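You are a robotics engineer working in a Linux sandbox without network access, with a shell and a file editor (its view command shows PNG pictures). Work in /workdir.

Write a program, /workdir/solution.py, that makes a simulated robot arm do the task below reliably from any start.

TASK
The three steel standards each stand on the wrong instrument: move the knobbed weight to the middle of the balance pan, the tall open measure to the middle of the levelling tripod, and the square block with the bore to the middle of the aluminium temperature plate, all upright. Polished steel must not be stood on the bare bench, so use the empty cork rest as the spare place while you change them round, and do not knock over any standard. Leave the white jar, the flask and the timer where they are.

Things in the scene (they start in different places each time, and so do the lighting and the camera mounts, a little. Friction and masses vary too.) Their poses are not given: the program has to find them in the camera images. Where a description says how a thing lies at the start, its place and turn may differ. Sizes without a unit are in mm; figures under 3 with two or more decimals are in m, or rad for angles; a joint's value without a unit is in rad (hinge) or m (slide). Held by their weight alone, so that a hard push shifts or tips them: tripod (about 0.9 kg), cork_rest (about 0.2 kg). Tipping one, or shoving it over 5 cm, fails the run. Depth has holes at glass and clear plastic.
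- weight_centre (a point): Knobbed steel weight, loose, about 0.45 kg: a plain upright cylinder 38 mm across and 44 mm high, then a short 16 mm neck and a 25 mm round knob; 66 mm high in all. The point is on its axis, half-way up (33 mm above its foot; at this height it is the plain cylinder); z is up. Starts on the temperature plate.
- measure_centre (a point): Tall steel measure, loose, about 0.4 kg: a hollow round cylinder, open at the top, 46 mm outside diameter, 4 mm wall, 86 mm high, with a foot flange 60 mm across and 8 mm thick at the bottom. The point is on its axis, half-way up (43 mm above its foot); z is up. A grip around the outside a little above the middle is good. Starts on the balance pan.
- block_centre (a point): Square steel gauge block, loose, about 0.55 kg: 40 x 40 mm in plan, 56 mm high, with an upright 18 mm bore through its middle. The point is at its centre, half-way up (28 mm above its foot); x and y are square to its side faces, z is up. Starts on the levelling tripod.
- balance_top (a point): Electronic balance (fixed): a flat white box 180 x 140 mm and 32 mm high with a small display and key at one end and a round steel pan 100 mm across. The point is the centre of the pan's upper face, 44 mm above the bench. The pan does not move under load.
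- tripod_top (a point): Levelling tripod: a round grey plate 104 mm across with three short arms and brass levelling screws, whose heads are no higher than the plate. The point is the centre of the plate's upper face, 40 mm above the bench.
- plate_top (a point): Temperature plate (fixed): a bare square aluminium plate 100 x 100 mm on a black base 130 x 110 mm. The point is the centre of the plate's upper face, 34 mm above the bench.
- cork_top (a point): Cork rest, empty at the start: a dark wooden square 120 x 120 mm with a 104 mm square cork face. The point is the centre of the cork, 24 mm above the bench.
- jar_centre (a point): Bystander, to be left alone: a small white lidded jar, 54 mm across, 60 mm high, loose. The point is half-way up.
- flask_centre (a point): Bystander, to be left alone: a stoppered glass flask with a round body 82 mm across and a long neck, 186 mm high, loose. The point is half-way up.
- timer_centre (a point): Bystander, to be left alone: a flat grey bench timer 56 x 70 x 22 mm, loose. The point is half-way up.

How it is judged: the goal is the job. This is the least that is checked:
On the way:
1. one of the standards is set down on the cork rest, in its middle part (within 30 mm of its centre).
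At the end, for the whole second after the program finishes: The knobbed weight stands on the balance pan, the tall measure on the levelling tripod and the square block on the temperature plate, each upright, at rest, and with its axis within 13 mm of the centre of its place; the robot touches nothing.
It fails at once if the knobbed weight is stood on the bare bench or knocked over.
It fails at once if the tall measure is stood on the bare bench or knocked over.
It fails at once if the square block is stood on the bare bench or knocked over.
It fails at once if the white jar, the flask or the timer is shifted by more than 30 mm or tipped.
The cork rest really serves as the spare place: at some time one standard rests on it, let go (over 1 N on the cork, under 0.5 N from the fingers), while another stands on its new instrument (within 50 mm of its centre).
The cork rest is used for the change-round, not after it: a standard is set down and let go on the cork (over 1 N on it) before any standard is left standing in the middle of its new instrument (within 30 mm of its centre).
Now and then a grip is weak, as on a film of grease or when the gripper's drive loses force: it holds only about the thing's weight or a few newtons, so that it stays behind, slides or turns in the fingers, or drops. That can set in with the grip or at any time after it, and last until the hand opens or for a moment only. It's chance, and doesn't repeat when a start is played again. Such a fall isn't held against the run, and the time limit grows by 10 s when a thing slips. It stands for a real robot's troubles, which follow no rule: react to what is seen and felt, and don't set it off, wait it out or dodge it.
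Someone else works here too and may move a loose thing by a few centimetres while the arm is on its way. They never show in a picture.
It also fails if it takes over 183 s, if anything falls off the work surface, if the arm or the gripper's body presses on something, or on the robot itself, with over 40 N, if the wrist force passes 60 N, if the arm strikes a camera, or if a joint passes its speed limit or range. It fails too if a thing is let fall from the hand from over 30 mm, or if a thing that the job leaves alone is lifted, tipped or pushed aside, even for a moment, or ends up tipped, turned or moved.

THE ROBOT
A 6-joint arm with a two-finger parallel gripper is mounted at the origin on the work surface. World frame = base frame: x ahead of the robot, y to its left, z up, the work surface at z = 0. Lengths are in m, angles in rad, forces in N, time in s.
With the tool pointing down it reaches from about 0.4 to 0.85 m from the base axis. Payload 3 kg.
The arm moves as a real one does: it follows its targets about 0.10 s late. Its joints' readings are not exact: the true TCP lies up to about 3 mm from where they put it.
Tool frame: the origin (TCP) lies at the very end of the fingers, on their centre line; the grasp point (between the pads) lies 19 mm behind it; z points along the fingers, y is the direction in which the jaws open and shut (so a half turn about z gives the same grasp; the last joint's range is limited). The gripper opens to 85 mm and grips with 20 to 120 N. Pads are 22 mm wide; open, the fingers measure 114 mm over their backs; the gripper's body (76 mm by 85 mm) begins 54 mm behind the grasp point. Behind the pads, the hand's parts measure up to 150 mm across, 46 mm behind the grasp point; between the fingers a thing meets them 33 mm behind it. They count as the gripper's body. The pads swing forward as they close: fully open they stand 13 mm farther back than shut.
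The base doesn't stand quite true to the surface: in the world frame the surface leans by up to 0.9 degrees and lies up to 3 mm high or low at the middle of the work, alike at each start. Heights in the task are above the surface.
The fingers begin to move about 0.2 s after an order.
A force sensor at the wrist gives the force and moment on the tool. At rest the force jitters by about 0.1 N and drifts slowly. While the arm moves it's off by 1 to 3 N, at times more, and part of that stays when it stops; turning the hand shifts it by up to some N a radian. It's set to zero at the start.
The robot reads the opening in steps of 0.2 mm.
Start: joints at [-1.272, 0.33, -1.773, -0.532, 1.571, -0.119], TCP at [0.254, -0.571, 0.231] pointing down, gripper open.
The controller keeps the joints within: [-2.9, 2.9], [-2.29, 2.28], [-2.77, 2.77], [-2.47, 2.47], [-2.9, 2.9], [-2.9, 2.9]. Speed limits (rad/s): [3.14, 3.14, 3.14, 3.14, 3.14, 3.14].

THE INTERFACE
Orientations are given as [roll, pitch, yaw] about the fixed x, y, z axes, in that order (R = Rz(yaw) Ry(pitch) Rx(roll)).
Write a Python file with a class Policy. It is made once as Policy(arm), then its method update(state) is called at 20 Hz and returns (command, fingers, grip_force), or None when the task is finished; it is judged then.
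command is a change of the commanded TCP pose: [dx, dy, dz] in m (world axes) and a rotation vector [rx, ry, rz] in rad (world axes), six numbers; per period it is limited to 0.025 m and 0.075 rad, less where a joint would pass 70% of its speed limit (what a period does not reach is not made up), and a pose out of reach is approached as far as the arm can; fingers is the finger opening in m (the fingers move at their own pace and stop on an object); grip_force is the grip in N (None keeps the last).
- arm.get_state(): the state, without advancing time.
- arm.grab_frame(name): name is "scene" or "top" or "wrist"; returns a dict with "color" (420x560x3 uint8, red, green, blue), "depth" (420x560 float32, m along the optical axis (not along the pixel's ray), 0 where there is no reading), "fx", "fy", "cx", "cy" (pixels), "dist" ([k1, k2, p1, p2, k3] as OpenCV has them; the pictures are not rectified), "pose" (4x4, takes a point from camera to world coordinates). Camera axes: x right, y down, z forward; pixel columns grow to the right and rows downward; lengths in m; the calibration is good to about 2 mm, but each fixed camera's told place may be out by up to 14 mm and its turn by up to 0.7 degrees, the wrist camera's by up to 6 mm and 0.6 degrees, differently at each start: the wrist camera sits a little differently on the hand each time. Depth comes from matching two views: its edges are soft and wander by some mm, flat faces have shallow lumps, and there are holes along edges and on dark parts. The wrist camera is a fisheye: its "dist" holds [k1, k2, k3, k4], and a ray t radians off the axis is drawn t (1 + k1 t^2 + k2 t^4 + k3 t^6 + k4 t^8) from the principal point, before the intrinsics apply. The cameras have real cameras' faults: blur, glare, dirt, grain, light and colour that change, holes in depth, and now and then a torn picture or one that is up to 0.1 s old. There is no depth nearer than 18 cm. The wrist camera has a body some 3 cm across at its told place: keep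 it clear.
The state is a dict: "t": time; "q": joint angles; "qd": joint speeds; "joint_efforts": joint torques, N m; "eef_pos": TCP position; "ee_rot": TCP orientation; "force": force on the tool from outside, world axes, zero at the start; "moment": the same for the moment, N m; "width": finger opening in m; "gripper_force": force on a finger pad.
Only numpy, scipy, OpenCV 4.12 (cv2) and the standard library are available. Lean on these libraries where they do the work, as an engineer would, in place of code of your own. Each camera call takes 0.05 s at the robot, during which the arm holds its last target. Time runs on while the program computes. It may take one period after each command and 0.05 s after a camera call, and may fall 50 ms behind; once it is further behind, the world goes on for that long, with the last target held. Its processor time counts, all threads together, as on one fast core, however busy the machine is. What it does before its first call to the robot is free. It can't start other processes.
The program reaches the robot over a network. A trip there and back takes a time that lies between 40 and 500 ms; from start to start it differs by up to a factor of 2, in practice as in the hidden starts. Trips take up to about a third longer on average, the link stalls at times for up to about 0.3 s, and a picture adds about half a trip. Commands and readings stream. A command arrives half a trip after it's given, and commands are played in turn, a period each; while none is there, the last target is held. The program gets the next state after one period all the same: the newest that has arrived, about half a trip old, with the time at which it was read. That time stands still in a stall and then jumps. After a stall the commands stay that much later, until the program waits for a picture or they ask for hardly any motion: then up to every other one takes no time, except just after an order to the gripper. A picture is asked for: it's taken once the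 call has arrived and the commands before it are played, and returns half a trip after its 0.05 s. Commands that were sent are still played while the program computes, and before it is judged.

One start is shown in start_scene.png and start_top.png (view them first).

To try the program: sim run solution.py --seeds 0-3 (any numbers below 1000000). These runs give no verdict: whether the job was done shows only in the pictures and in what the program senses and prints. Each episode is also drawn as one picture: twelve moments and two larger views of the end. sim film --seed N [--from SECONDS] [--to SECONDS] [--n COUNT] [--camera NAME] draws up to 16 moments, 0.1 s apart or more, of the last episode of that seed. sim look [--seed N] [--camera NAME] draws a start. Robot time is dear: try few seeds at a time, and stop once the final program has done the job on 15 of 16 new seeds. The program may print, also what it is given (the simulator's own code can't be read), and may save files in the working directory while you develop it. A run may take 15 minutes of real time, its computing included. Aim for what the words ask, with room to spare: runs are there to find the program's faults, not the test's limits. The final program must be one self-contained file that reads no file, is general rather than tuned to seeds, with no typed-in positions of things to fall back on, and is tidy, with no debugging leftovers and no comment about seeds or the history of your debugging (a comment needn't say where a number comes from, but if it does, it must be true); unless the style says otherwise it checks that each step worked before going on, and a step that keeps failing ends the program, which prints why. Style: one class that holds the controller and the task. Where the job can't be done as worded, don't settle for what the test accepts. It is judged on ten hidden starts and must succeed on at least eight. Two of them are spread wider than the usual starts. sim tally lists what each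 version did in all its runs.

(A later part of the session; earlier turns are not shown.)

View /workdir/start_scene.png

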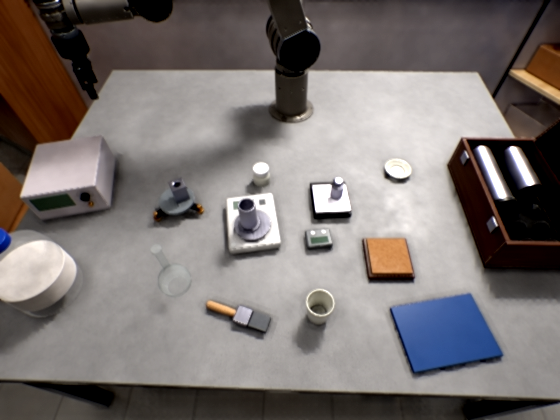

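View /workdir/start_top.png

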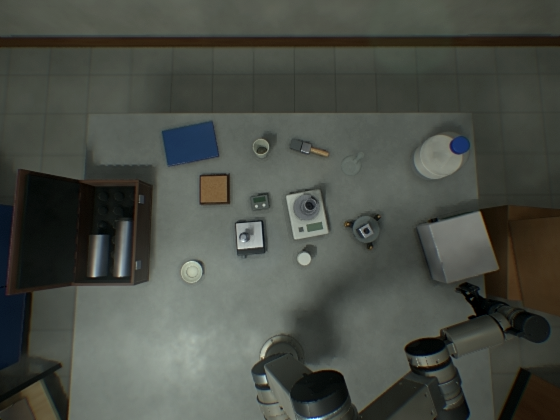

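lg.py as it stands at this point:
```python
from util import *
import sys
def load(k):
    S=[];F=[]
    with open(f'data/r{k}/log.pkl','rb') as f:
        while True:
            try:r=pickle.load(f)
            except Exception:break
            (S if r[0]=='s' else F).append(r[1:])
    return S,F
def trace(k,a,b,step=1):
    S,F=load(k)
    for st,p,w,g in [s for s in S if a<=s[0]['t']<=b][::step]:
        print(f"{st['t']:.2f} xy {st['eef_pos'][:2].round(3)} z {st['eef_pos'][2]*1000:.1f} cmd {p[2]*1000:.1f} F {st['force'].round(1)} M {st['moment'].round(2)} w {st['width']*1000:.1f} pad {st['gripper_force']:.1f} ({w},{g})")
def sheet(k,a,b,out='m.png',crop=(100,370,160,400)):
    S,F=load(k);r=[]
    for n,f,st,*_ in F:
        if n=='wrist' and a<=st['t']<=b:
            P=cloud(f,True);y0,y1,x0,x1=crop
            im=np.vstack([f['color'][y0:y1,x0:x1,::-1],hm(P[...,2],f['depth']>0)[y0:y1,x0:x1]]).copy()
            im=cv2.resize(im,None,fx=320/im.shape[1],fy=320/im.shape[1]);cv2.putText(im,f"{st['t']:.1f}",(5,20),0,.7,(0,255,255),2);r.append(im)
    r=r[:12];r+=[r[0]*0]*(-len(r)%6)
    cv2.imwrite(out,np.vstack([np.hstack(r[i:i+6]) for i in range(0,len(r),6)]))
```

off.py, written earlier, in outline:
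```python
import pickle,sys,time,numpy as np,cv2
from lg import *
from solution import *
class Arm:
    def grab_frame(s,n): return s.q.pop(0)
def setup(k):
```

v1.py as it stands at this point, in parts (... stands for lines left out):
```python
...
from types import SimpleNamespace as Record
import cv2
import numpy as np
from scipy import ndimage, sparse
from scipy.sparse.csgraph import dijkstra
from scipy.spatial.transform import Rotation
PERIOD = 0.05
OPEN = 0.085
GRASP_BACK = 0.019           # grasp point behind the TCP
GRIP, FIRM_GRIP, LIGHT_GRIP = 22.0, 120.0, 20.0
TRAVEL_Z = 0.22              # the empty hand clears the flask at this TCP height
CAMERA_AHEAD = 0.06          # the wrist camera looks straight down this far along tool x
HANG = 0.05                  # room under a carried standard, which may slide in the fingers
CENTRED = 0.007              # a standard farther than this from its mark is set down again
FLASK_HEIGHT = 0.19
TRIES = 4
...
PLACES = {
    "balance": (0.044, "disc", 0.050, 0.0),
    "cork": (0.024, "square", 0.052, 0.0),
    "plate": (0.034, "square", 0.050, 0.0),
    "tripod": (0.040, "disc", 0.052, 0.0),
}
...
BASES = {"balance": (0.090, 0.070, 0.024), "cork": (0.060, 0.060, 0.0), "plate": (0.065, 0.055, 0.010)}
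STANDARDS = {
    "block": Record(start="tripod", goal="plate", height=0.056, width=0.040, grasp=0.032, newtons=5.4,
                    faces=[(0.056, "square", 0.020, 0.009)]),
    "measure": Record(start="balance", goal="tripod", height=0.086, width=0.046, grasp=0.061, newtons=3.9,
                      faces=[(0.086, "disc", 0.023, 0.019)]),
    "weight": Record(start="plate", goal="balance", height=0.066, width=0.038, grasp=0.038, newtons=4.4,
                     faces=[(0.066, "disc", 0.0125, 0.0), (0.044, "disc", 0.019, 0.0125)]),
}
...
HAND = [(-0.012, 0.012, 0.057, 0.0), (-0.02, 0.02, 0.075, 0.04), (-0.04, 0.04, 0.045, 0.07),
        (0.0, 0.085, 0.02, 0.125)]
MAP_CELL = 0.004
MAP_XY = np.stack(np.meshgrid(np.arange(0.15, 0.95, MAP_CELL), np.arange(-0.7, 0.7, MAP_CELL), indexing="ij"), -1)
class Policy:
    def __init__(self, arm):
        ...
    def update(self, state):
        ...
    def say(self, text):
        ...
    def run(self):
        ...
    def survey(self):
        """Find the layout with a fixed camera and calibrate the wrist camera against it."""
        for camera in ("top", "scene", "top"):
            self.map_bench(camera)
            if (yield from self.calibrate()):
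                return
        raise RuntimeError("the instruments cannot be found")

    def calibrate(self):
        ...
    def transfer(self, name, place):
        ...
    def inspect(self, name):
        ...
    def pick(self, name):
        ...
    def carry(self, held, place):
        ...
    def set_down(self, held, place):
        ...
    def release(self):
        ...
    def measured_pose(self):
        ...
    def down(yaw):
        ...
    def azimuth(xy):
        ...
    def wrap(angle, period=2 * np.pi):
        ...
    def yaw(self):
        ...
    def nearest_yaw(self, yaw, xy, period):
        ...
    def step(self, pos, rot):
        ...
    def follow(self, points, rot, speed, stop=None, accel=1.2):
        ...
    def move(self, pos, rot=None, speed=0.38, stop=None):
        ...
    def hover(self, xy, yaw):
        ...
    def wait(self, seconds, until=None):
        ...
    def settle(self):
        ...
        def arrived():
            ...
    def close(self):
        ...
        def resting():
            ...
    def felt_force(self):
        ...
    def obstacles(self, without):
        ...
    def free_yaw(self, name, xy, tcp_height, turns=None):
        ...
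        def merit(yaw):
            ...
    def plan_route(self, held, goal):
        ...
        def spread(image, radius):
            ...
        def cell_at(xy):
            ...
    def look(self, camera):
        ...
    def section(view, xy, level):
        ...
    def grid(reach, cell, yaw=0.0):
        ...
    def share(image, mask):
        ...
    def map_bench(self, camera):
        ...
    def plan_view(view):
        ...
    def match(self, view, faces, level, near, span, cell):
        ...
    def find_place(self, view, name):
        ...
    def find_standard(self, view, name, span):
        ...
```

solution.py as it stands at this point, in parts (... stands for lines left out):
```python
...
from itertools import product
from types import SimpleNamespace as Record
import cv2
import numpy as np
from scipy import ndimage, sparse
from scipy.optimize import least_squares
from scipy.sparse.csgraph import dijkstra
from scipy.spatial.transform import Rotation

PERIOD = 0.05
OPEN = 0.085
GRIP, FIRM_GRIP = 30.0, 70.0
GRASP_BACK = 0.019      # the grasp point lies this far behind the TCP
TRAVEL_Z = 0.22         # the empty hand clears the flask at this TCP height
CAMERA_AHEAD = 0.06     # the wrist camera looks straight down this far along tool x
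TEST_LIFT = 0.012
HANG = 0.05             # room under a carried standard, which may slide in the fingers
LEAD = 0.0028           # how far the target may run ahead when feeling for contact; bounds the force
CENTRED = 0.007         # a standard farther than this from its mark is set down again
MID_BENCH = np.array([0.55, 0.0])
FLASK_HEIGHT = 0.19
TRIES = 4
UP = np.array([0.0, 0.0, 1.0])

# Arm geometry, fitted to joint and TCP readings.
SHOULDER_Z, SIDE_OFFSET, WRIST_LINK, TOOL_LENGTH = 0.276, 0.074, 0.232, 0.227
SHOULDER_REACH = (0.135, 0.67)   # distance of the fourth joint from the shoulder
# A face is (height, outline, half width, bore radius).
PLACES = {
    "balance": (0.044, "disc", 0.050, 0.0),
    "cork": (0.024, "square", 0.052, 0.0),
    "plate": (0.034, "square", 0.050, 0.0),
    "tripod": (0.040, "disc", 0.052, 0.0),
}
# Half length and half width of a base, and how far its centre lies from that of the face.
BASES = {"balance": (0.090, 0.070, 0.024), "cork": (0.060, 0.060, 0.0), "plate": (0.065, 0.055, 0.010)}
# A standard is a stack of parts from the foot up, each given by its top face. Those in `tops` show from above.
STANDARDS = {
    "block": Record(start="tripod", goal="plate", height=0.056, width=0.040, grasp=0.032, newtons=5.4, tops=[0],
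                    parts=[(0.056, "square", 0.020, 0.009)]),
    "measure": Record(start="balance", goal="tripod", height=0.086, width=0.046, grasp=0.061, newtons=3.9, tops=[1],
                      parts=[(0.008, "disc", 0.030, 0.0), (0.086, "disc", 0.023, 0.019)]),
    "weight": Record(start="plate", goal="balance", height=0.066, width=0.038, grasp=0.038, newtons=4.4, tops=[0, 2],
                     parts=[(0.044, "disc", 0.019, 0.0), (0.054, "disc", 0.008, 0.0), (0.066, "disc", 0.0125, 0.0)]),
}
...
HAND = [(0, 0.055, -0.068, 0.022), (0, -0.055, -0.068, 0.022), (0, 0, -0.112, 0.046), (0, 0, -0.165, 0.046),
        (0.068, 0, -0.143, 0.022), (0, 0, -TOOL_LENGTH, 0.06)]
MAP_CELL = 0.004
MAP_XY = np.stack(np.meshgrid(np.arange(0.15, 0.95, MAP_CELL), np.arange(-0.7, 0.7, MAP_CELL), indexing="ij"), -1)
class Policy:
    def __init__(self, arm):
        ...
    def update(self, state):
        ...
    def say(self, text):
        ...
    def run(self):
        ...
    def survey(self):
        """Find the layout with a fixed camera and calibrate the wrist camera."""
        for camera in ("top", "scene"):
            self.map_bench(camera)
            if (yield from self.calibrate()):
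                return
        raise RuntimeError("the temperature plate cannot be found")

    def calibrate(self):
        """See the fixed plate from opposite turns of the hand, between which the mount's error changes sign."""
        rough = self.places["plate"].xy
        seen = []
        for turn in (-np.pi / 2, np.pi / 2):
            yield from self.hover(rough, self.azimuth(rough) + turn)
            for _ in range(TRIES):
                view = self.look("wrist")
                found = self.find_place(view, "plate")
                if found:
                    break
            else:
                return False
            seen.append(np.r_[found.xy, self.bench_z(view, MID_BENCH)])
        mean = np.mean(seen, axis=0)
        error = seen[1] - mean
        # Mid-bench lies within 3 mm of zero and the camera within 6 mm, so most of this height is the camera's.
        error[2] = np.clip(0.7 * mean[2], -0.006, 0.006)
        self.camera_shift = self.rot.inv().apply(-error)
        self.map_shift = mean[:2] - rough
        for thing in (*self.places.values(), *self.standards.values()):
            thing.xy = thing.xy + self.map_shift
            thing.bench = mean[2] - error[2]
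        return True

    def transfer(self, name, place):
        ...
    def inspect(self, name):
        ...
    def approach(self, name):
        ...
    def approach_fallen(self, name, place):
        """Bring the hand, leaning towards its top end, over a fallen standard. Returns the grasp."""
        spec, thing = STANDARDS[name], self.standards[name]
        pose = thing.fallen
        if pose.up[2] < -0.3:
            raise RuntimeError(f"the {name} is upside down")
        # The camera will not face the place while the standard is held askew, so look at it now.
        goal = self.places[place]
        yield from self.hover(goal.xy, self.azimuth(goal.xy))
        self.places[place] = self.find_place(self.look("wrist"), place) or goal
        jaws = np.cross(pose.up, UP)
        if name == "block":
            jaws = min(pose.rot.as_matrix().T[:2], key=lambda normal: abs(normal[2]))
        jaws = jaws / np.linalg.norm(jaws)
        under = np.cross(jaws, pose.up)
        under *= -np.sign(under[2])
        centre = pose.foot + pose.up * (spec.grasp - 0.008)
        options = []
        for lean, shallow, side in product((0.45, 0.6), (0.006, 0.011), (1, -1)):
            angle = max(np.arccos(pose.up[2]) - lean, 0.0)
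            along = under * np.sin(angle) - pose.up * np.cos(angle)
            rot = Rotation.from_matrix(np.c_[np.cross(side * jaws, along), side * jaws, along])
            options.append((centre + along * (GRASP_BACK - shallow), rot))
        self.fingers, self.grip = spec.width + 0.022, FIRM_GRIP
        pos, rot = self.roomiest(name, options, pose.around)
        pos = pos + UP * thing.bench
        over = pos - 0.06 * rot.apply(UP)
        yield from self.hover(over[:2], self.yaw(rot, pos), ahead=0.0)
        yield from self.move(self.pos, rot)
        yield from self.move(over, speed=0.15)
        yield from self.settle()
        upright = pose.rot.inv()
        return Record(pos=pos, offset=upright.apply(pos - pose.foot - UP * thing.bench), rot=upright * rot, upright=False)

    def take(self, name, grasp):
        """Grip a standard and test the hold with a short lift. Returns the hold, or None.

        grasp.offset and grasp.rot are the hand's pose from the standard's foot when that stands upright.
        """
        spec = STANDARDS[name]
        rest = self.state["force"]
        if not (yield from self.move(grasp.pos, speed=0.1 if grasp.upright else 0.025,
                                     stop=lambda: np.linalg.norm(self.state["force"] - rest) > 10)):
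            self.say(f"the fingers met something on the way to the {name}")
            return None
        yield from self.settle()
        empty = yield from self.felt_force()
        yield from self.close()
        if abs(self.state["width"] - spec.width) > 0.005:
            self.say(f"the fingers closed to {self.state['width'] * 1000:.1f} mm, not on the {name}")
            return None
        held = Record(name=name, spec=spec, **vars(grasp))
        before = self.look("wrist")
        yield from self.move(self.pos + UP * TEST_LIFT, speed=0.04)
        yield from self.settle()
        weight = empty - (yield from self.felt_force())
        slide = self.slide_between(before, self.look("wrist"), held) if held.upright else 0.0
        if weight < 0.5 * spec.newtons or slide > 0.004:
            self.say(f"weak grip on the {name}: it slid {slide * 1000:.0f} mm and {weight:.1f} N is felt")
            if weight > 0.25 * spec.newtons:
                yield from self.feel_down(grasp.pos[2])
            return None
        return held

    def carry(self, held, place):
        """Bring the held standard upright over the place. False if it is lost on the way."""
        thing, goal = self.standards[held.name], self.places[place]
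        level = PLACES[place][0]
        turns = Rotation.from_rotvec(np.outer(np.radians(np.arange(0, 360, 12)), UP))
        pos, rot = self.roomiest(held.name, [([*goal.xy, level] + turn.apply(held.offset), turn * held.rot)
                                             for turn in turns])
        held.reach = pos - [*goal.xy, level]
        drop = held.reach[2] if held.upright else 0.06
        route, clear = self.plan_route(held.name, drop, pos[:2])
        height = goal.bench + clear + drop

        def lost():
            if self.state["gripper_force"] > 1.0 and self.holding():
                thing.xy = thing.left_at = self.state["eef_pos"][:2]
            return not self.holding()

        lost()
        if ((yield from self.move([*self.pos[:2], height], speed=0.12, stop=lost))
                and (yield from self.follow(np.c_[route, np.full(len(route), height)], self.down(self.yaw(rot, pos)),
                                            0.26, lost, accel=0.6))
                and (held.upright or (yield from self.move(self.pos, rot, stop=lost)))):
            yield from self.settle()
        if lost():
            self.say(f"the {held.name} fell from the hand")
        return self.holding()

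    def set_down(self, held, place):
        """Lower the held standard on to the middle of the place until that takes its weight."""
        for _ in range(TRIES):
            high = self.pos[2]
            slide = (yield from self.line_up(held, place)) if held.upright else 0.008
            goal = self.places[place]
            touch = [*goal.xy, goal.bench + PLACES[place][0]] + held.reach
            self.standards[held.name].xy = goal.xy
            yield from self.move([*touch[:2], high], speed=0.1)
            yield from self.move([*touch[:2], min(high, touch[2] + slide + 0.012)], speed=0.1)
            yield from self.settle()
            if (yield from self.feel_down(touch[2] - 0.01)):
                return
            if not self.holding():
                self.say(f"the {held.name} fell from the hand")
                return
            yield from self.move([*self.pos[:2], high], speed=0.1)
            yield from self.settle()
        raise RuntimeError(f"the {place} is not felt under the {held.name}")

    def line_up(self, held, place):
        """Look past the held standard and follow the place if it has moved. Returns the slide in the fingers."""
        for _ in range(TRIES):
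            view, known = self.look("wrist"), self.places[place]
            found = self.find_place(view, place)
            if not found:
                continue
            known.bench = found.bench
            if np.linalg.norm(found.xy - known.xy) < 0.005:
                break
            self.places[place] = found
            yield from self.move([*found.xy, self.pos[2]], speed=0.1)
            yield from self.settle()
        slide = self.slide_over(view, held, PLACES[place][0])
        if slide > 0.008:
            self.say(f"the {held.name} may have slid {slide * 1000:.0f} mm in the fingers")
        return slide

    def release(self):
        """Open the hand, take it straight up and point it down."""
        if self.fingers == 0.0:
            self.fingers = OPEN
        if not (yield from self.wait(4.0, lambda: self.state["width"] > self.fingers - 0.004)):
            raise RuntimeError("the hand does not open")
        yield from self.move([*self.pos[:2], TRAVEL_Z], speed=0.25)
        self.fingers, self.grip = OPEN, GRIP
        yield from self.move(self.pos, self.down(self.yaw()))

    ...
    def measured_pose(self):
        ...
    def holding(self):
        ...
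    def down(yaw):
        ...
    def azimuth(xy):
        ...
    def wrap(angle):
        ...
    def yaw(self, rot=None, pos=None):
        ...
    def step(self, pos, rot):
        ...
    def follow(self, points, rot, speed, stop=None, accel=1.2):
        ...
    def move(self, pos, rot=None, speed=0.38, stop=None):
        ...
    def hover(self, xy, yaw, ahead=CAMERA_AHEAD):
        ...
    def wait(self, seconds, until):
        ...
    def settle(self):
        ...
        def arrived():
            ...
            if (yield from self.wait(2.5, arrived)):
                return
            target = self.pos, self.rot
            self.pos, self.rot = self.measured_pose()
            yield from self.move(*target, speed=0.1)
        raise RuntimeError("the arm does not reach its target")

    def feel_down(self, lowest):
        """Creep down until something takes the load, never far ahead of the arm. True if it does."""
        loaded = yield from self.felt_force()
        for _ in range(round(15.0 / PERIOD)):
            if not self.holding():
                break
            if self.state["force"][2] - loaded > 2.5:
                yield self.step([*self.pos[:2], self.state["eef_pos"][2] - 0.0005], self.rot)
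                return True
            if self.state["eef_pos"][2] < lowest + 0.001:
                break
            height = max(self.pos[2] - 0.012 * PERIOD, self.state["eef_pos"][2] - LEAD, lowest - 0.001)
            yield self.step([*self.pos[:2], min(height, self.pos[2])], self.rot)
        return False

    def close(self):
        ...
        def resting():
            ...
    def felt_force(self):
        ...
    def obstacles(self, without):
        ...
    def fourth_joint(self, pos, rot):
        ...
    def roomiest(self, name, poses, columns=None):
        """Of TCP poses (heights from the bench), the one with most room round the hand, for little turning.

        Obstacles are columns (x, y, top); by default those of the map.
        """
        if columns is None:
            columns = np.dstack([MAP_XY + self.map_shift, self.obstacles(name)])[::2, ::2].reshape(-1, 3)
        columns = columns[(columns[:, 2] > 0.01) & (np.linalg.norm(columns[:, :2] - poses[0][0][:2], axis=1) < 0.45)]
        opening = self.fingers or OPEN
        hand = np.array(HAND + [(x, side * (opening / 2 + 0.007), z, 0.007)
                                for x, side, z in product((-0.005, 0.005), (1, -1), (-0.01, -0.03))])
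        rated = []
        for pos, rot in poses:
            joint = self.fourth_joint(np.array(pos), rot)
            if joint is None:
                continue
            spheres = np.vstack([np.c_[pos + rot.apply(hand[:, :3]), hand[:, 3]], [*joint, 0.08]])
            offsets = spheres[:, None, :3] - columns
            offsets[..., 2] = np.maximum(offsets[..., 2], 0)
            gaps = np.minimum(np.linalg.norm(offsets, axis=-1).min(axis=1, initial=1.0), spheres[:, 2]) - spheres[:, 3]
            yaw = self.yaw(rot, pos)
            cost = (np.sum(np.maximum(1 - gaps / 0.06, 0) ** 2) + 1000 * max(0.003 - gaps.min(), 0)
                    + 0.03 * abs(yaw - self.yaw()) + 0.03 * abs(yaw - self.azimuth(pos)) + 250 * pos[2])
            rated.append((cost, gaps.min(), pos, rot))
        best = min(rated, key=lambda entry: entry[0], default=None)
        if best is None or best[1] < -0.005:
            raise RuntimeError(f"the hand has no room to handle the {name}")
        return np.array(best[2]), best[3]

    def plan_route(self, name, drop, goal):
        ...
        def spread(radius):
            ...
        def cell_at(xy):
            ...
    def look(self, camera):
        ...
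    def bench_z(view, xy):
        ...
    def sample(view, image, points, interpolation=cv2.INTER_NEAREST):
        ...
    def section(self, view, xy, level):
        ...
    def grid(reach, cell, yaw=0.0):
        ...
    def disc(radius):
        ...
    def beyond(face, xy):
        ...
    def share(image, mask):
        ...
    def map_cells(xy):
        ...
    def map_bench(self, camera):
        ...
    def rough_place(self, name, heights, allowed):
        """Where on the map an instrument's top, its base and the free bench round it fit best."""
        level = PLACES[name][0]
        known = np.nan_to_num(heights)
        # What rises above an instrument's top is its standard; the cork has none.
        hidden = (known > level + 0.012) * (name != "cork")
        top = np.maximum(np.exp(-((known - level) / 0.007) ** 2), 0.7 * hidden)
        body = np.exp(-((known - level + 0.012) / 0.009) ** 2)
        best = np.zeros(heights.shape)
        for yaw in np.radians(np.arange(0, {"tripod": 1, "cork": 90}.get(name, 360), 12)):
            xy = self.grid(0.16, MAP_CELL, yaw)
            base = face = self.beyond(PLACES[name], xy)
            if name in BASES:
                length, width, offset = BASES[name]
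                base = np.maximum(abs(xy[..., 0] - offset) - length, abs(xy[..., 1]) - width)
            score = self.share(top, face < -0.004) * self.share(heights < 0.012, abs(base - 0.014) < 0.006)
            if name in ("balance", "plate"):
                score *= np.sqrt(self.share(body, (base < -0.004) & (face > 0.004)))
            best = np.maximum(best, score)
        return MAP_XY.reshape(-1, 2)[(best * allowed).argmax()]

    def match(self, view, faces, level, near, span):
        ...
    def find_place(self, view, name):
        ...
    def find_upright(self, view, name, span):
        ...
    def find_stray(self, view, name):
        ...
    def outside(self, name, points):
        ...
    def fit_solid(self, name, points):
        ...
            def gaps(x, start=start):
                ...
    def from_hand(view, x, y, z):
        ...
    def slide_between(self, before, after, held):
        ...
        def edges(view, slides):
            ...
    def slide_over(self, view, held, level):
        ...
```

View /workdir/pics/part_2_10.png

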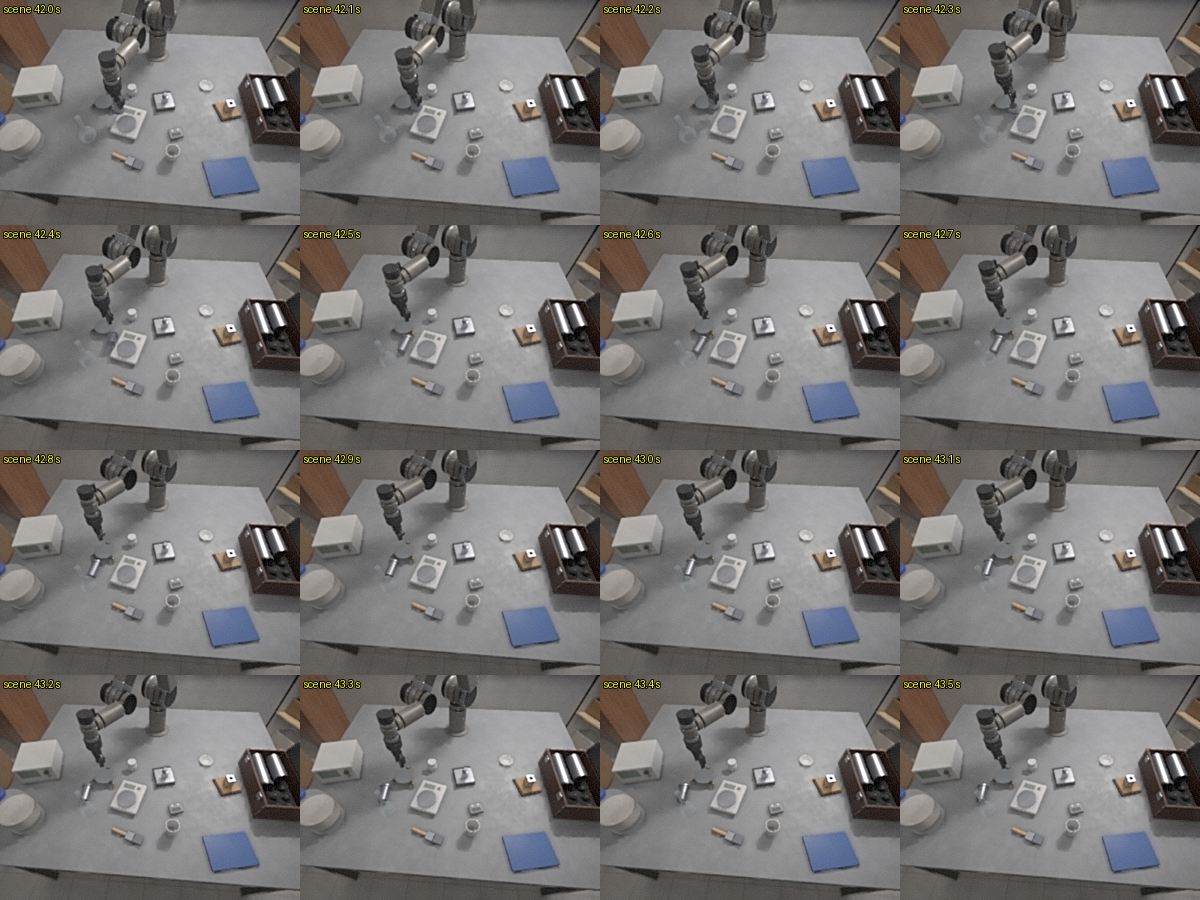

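```bash
cd /workdir; python3 -c "
from lg import *
sheet(10,89,121,crop=(100,370,160,400));trace(10,99.6,101,2)
from off import *
p,F,view=setup(10)
p.standards['block'].xy=p.places['cork'].xy;p.standards['measure'].xy=p.places['tripod'].xy
for f in [f for f in F if 89<f[2]['t']<96]:
    v=view(f);p.standards['weight'].xy=np.array([.56,-.05]);r=p.find_stray(v,'weight');print(f[2]['t'],r and (r.foot.round(4),r.up.round(2),r.score.round(2)))
"
```

View /workdir/m.png

```text
99.64 xy [ 0.54  -0.034] z 52.3 cmd 46.5 F [ 0.6 -0.3  0.3] M [ 0.12  0.29 -0.  ] w 60.0 pad 0.0 (0.06,70.0)
99.74 xy [ 0.541 -0.034] z 50.6 cmd 44.5 F [ 0.8 -0.1  0.5] M [ 0.12  0.29 -0.  ] w 60.0 pad 0.0 (0.06,70.0)
99.85 xy [ 0.542 -0.034] z 48.5 cmd 42.4 F [ 0.8 -0.3  0.7] M [ 0.12  0.28 -0.  ] w 60.0 pad 0.0 (0.06,70.0)
99.93 xy [ 0.543 -0.035] z 46.9 cmd 40.2 F [ 0.6 -0.3  0.1] M [ 0.13  0.27 -0.  ] w 60.0 pad 0.0 (0.06,70.0)
100.04 xy [ 0.544 -0.036] z 44.7 cmd 38.1 F [ 1.  -0.3  0.1] M [ 0.12  0.29 -0.  ] w 60.0 pad 0.0 (0.06,70.0)
100.14 xy [ 0.545 -0.037] z 42.5 cmd 35.8 F [ 0.7 -0.   0.1] M [ 0.12  0.28 -0.02] w 60.0 pad 0.0 (0.06,70.0)
100.23 xy [ 0.546 -0.037] z 40.6 cmd 33.6 F [ 0.6 -0.3 -0. ] M [ 0.13  0.27 -0.02] w 60.0 pad 0.0 (0.06,70.0)
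100.33 xy [ 0.547 -0.038] z 38.4 cmd 31.4 F [ 0.6 -0.1  0.5] M [0.13 0.28 0.  ] w 60.0 pad 0.0 (0.06,70.0)
100.44 xy [ 0.548 -0.039] z 36.0 cmd 29.2 F [ 0.4 -0.3 -0. ] M [ 0.12  0.28 -0.  ] w 60.0 pad 0.0 (0.06,70.0)
100.55 xy [ 0.549 -0.039] z 33.6 cmd 27.0 F [ 0.6 -0.6  0.5] M [ 0.1   0.27 -0.02] w 60.0 pad 0.0 (0.06,70.0)
100.63 xy [ 0.55  -0.039] z 31.8 cmd 24.9 F [-1.2  0.4  4.3] M [0.21 0.25 0.04] w 60.0 pad 1.6 (0.06,70.0)
100.75 xy [ 0.551 -0.039] z 29.6 cmd 22.8 F [2.4 0.2 3.6] M [ 0.25 -0.2   0.05] w 60.0 pad 1.3 (0.06,70.0)
100.84 xy [ 0.552 -0.04 ] z 27.4 cmd 20.8 F [2.3 0.7 3.9] M [ 0.29 -0.27  0.08] w 60.0 pad 1.5 (0.06,70.0)
100.95 xy [ 0.553 -0.04 ] z 25.0 cmd 18.9 F [2.6 1.2 5.2] M [ 0.34 -0.42  0.07] w 60.0 pad 1.9 (0.06,70.0)
90.975 (array([ 0.5828, -0.0519,  0.0183]), array([-0.93,  0.37, -0.  ]), np.float64(1.0))
92.1417 (array([ 0.5829, -0.0522,  0.0178]), array([-0.93,  0.38,  0.01]), np.float64(1.0))
94.0 (array([ 0.5831, -0.0503,  0.0179]), array([-0.93,  0.37,  0.01]), np.float64(0.98))
```

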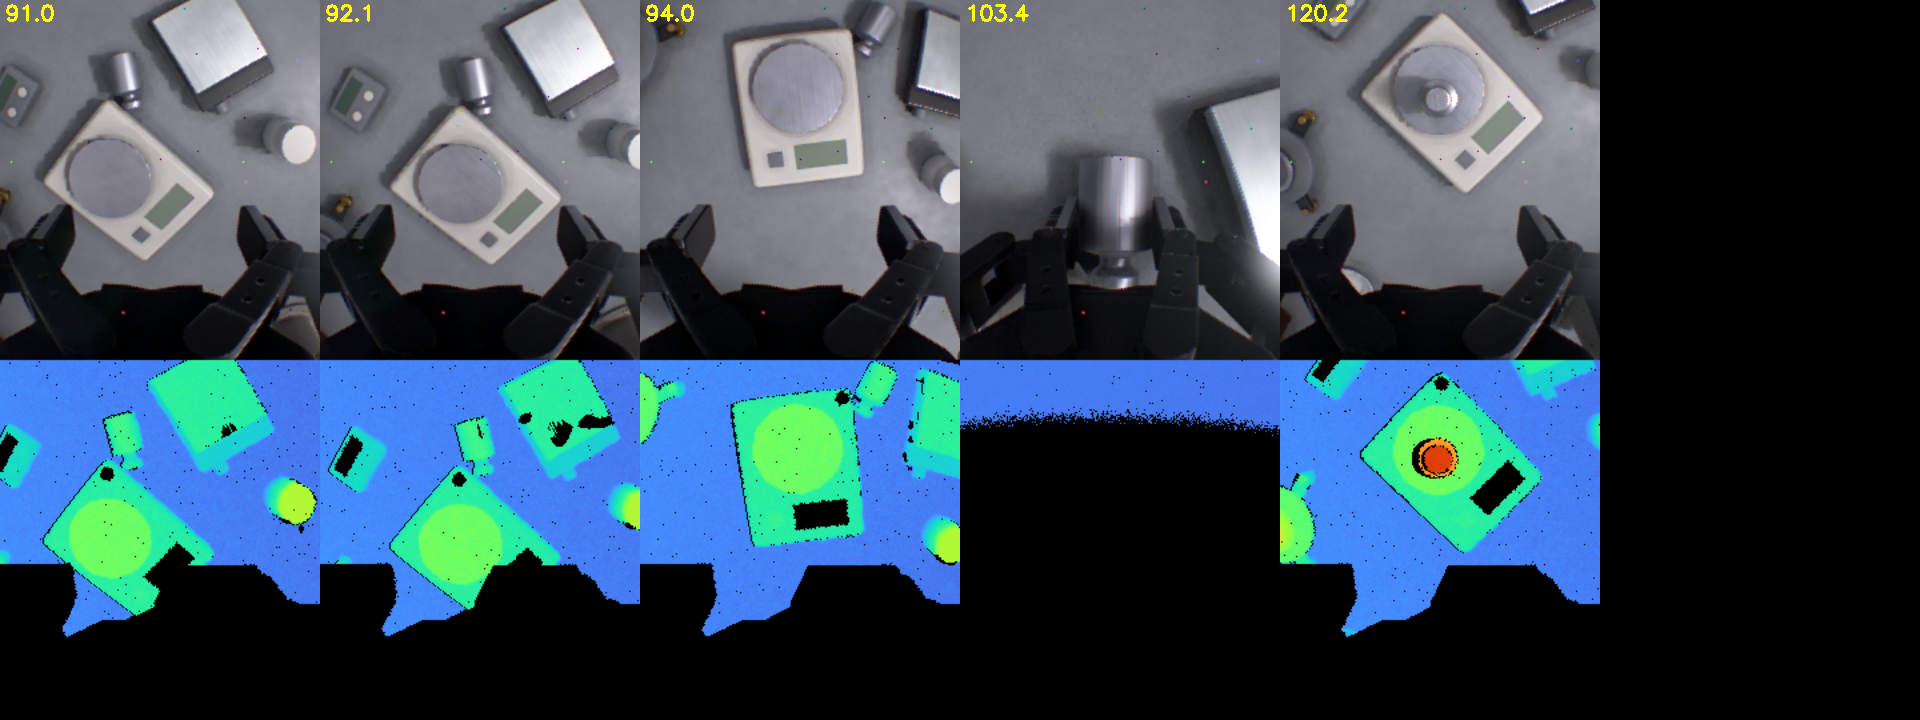

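```bash
cd /workdir; python3 - <<'E'
s=open('solution.py').read()
def rep(a,b):
    global s
    assert s.count(a)==1,a
    s=s.replace(a,b)
rep("GRIP, FIRM_GRIP = 30.0, 70.0","GRIP, FIRM_GRIP = 35.0, 70.0")
rep('''# Half length and half width''','''LOOSE_PLACES = ("cork", "tripod")
# Half length and half width''')
rep('''        for camera in ("top", "scene"):
''','''        for camera in ("top", "scene", "top"):
''')
rep('''raise RuntimeError("the temperature plate cannot be found")''','''raise RuntimeError("the wrist camera cannot be calibrated on the temperature plate")''')
rep('''        error = seen[1] - mean
''','''        error = seen[1] - mean
        if np.linalg.norm(error[:2]) > 0.015:
            return False
''')
a=s.index("        centre = pose.foot + pose.up * (spec.grasp");b=s.index("        pos, rot = self.roomiest(name, options")
s=s[:a]+'''        options = []
        for lean, at, shallow, side in product((0.45, 0.6), spec.grasp - np.array([0.0, 0.008, 0.016]),
                                               (0.006, 0.011), (1, -1)):
            if (spec.height - at) * np.sin(lean) + spec.parts[-1][2] * np.cos(lean) - shallow > THROAT:
                continue
            angle = max(np.arccos(pose.up[2]) - lean, 0.0)
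            along = under * np.sin(angle) - pose.up * np.cos(angle)
            rot = Rotation.from_matrix(np.c_[np.cross(side * jaws, along), side * jaws, along])
            options.append((pose.foot + pose.up * at + along * (GRASP_BACK - shallow), rot))
        self.fingers = spec.width + 0.018
'''+s[b:]
rep('''TRAVEL_Z = 0.22 ''','''THROAT = 0.031          # how far a thing may reach behind the grasp point
TRAVEL_Z = 0.22 ''')
rep('''        held = Record(name=name, spec=spec, **vars(grasp))
''','''        held = Record(name=name, spec=spec, **vars(grasp))
        if not held.upright:
            self.grip = FIRM_GRIP
''')
rep('''        if ((yield from self.move([*self.pos[:2], height], speed=0.12, stop=lost))''','''        if ((yield from self.follow([[*self.pos[:2], height]], self.rot, 0.12, lost, accel=0.4))''')
a=s.index("    def set_down");b=s.index("    def release")
s=s[:a]+'''    def set_down(self, held, place):
        """Lower the held standard on to the middle of the place until that takes its weight."""
        slide = (yield from self.line_up(held, place)) if held.upright else 0.008
        goal = self.places[place]
        touch = [*goal.xy, goal.bench + PLACES[place][0]] + held.reach
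        self.standards[held.name].xy = goal.xy
        yield from self.move([*touch[:2], self.pos[2]], speed=0.1)
        load = yield from self.felt_force()
        yield from self.move([*touch[:2], min(self.pos[2], touch[2] + slide + 0.012)], speed=0.07,
                             stop=lambda: not self.holding() or self.state["force"][2] - load > TOUCH_FORCE)
        if not self.holding():
            self.say(f"the {held.name} fell from the hand")
        elif not (yield from self.feel_down(touch[2] - 0.008, load)):
            self.say(f"the {place} was not felt to take the {held.name}")

    def line_up(self, held, place):
        """Look past the held standard and follow the place if it has moved. Returns the slide in the fingers."""
        found = None
        for _ in range(TRIES):
            view, known = self.look("wrist"), self.places[place]
            found = self.find_place(view, place)
            if found and np.linalg.norm(found.xy - known.xy) < 0.005:
                known.bench = found.bench
                break
            self.places[place] = found or known
            # A place that is not seen may be hidden behind the standard.
            spot = found.xy if found else known.xy - self.rot.apply([0.035, 0, 0])[:2]
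            yield from self.move([*spot, self.pos[2]], speed=0.1)
            yield from self.settle()
        if not found and place in LOOSE_PLACES:
            raise RuntimeError(f"the {place} cannot be seen under the {held.name}")
        slide = self.slide_over(view, held, PLACES[place][0])
        if slide > 0.008:
            self.say(f"the {held.name} may have slid {slide * 1000:.0f} mm in the fingers")
        return slide

'''+s[b:]
a=s.index("    def feel_down");b=s.index("    def close")
s=s[:a]+'''    def feel_down(self, lowest, load):
        """Creep down, never far ahead of the arm, until something takes the load. True if it does."""
        for _ in range(round(15.0 / PERIOD)):
            height = self.state["eef_pos"][2]
            if self.state["force"][2] - load > TOUCH_FORCE:
                yield self.step([*self.pos[:2], min(height, self.pos[2] + 0.02)], self.rot)
                return True
            if height < lowest + 0.001 or not self.holding():
                break
            target = max(self.pos[2] - 0.012 * PERIOD, height - LEAD, lowest - 0.001)
            yield self.step([*self.pos[:2], min(target, self.pos[2])], self.rot)
        return False

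'''+s[b:]
rep('''        weight = empty - (yield from self.felt_force())
''','''        load = yield from self.felt_force()
        weight = empty - load
''')
rep("self.feel_down(grasp.pos[2])","self.feel_down(grasp.pos[2], load)")
rep('''CENTRED = 0.007 ''','''TOUCH_FORCE = 2.5
CENTRED = 0.007 ''')
rep('''        """Of TCP poses (heights from the bench), the one with most room round the hand, for little turning.

        Obstacles are columns (x, y, top); by default those of the map.
''','''        """Of TCP poses (heights from the bench), the one with most room round the hand.

        Little turning and a low grip are preferred. Obstacles are columns (x, y, top), by default the map's.
''')
open('solution.py','w').write(s)
E
cat > inj3.py <<'E'

_Q = Policy
class Policy(_Q):
    def run(s):
        s.pos,s.rot=s.measured_pose()
        for c in ('top','top','top','scene','scene','scene'): s.arm.grab_frame(c)
        yield np.zeros(6)
E
cat solution.py tail.py inj3.py > dev.py; sim run dev.py --seeds 100-119 | grep -c done; ls data | wc -l
cat > rg.py <<'E'
import solution,re,glob
src=open('solution.py').read().replace("        return MAP_XY.reshape(-1, 2)[(best * allowed).argmax()]","        b=best*allowed;xy=MAP_XY.reshape(-1, 2)[b.argmax()];self.sc[name]=(round(float(b.max()),2),round(float(b[np.linalg.norm(MAP_XY-xy,axis=-1)>.07].max()),2));return xy")
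exec(src)
from lg import load
class Arm:
    def grab_frame(s,n): return s.q.pop(0)
ims=[]
for k in range(13,33):
    S,F=load(k);a=Arm();p=Policy(a);p.state=S[0][0];p.pos,p.rot=p.measured_pose();p.sc={}
    a.q=[f[1] for f in F];p.map_bench('top');A=dict(p.places);sc=dict(p.sc)
    im=cv2.cvtColor(np.clip(p.clutter*1300,0,255).astype(np.uint8),cv2.COLOR_GRAY2BGR)
    for n,v in A.items():
        i,j=p.map_cells(v.xy);cv2.putText(im,n[0],(int(j)-4,int(i)+4),0,.5,(0,255,255),1)
    ims.append(im)
    p.map_bench('scene')
    print(k,sc,[int(1000*np.linalg.norm(A[n].xy-p.places[n].xy)) for n in A],[round(float(np.linalg.norm(v.xy)),2) for v in A.values()])
cv2.imwrite('m.png',np.vstack([np.hstack(ims[i:i+5]) for i in range(0,20,5)]))
E
python3 rg.py
```

View /workdir/m.png

```text
20
37
13 {'balance': (0.66, 0.2), 'cork': (0.91, 0.29), 'plate': (0.82, 0.27), 'tripod': (0.68, 0.34)} [20, 8, 21, 17] [0.69, 0.69, 0.58, 0.64]
14 {'balance': (0.64, 0.21), 'cork': (0.93, 0.26), 'plate': (0.81, 0.25), 'tripod': (0.68, 0.33)} [26, 28, 20, 29] [0.7, 0.54, 0.56, 0.53]
15 {'balance': (0.65, 0.19), 'cork': (0.93, 0.29), 'plate': (0.8, 0.27), 'tripod': (0.7, 0.34)} [32, 36, 36, 32] [0.55, 0.65, 0.59, 0.59]
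16 {'balance': (0.62, 0.19), 'cork': (0.92, 0.29), 'plate': (0.82, 0.28), 'tripod': (0.67, 0.33)} [5, 20, 5, 4] [0.63, 0.51, 0.54, 0.71]
17 {'balance': (0.66, 0.21), 'cork': (0.94, 0.27), 'plate': (0.81, 0.27), 'tripod': (0.67, 0.33)} [16, 24, 16, 20] [0.56, 0.66, 0.66, 0.46]
18 {'balance': (0.63, 0.19), 'cork': (0.92, 0.31), 'plate': (0.8, 0.27), 'tripod': (0.69, 0.34)} [4, 17, 11, 5] [0.69, 0.59, 0.69, 0.52]
19 {'balance': (0.65, 0.2), 'cork': (0.93, 0.29), 'plate': (0.79, 0.28), 'tripod': (0.68, 0.33)} [14, 25, 12, 14] [0.71, 0.43, 0.67, 0.71]
20 {'balance': (0.63, 0.19), 'cork': (0.93, 0.28), 'plate': (0.82, 0.28), 'tripod': (0.69, 0.35)} [33, 20, 21, 33] [0.54, 0.72, 0.7, 0.59]
21 {'balance': (0.62, 0.18), 'cork': (0.92, 0.3), 'plate': (0.82, 0.27), 'tripod': (0.68, 0.34)} [14, 8, 14, 11] [0.59, 0.56, 0.65, 0.46]
22 {'balance': (0.65, 0.24), 'cork': (0.92, 0.3), 'plate': (0.84, 0.26), 'tripod': (0.69, 0.34)} [29, 32, 36, 28] [0.47, 0.6, 0.49, 0.63]
23 {'balance': (0.64, 0.2), 'cork': (0.93, 0.27), 'plate': (0.81, 0.27), 'tripod': (0.66, 0.33)} [36, 39, 36, 36] [0.66, 0.44, 0.68, 0.69]
24 {'balance': (0.62, 0.19), 'cork': (0.91, 0.29), 'plate': (0.8, 0.28), 'tripod': (0.68, 0.32)} [16, 17, 16, 20] [0.5, 0.61, 0.56, 0.72]
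25 {'balance': (0.63, 0.2), 'cork': (0.9, 0.32), 'plate': (0.79, 0.27), 'tripod': (0.69, 0.35)} [12, 12, 21, 21] [0.59, 0.65, 0.63, 0.43]
26 {'balance': (0.62, 0.2), 'cork': (0.9, 0.26), 'plate': (0.8, 0.28), 'tripod': (0.66, 0.32)} [21, 25, 17, 17] [0.63, 0.68, 0.54, 0.49]
27 {'balance': (0.62, 0.2), 'cork': (0.92, 0.26), 'plate': (0.84, 0.25), 'tripod': (0.67, 0.34)} [25, 35, 25, 23] [0.7, 0.53, 0.43, 0.55]
28 {'balance': (0.63, 0.2), 'cork': (0.93, 0.28), 'plate': (0.83, 0.26), 'tripod': (0.69, 0.33)} [30, 34, 29, 29] [0.61, 0.66, 0.54, 0.42]
29 {'balance': (0.64, 0.2), 'cork': (0.94, 0.26), 'plate': (0.82, 0.28), 'tripod': (0.69, 0.34)} [12, 17, 8, 20] [0.51, 0.65, 0.5, 0.6]
30 {'balance': (0.65, 0.2), 'cork': (0.92, 0.32), 'plate': (0.79, 0.26), 'tripod': (0.69, 0.33)} [5, 8, 12, 14] [0.7, 0.63, 0.64, 0.52]
31 {'balance': (0.62, 0.19), 'cork': (0.93, 0.28), 'plate': (0.8, 0.28), 'tripod': (0.66, 0.34)} [12, 14, 14, 5] [0.69, 0.43, 0.66, 0.7]
32 {'balance': (0.63, 0.19), 'cork': (0.94, 0.26), 'plate': (0.79, 0.25), 'tripod': (0.65, 0.33)} [25, 20, 20, 21] [0.71, 0.45, 0.66, 0.57]
```

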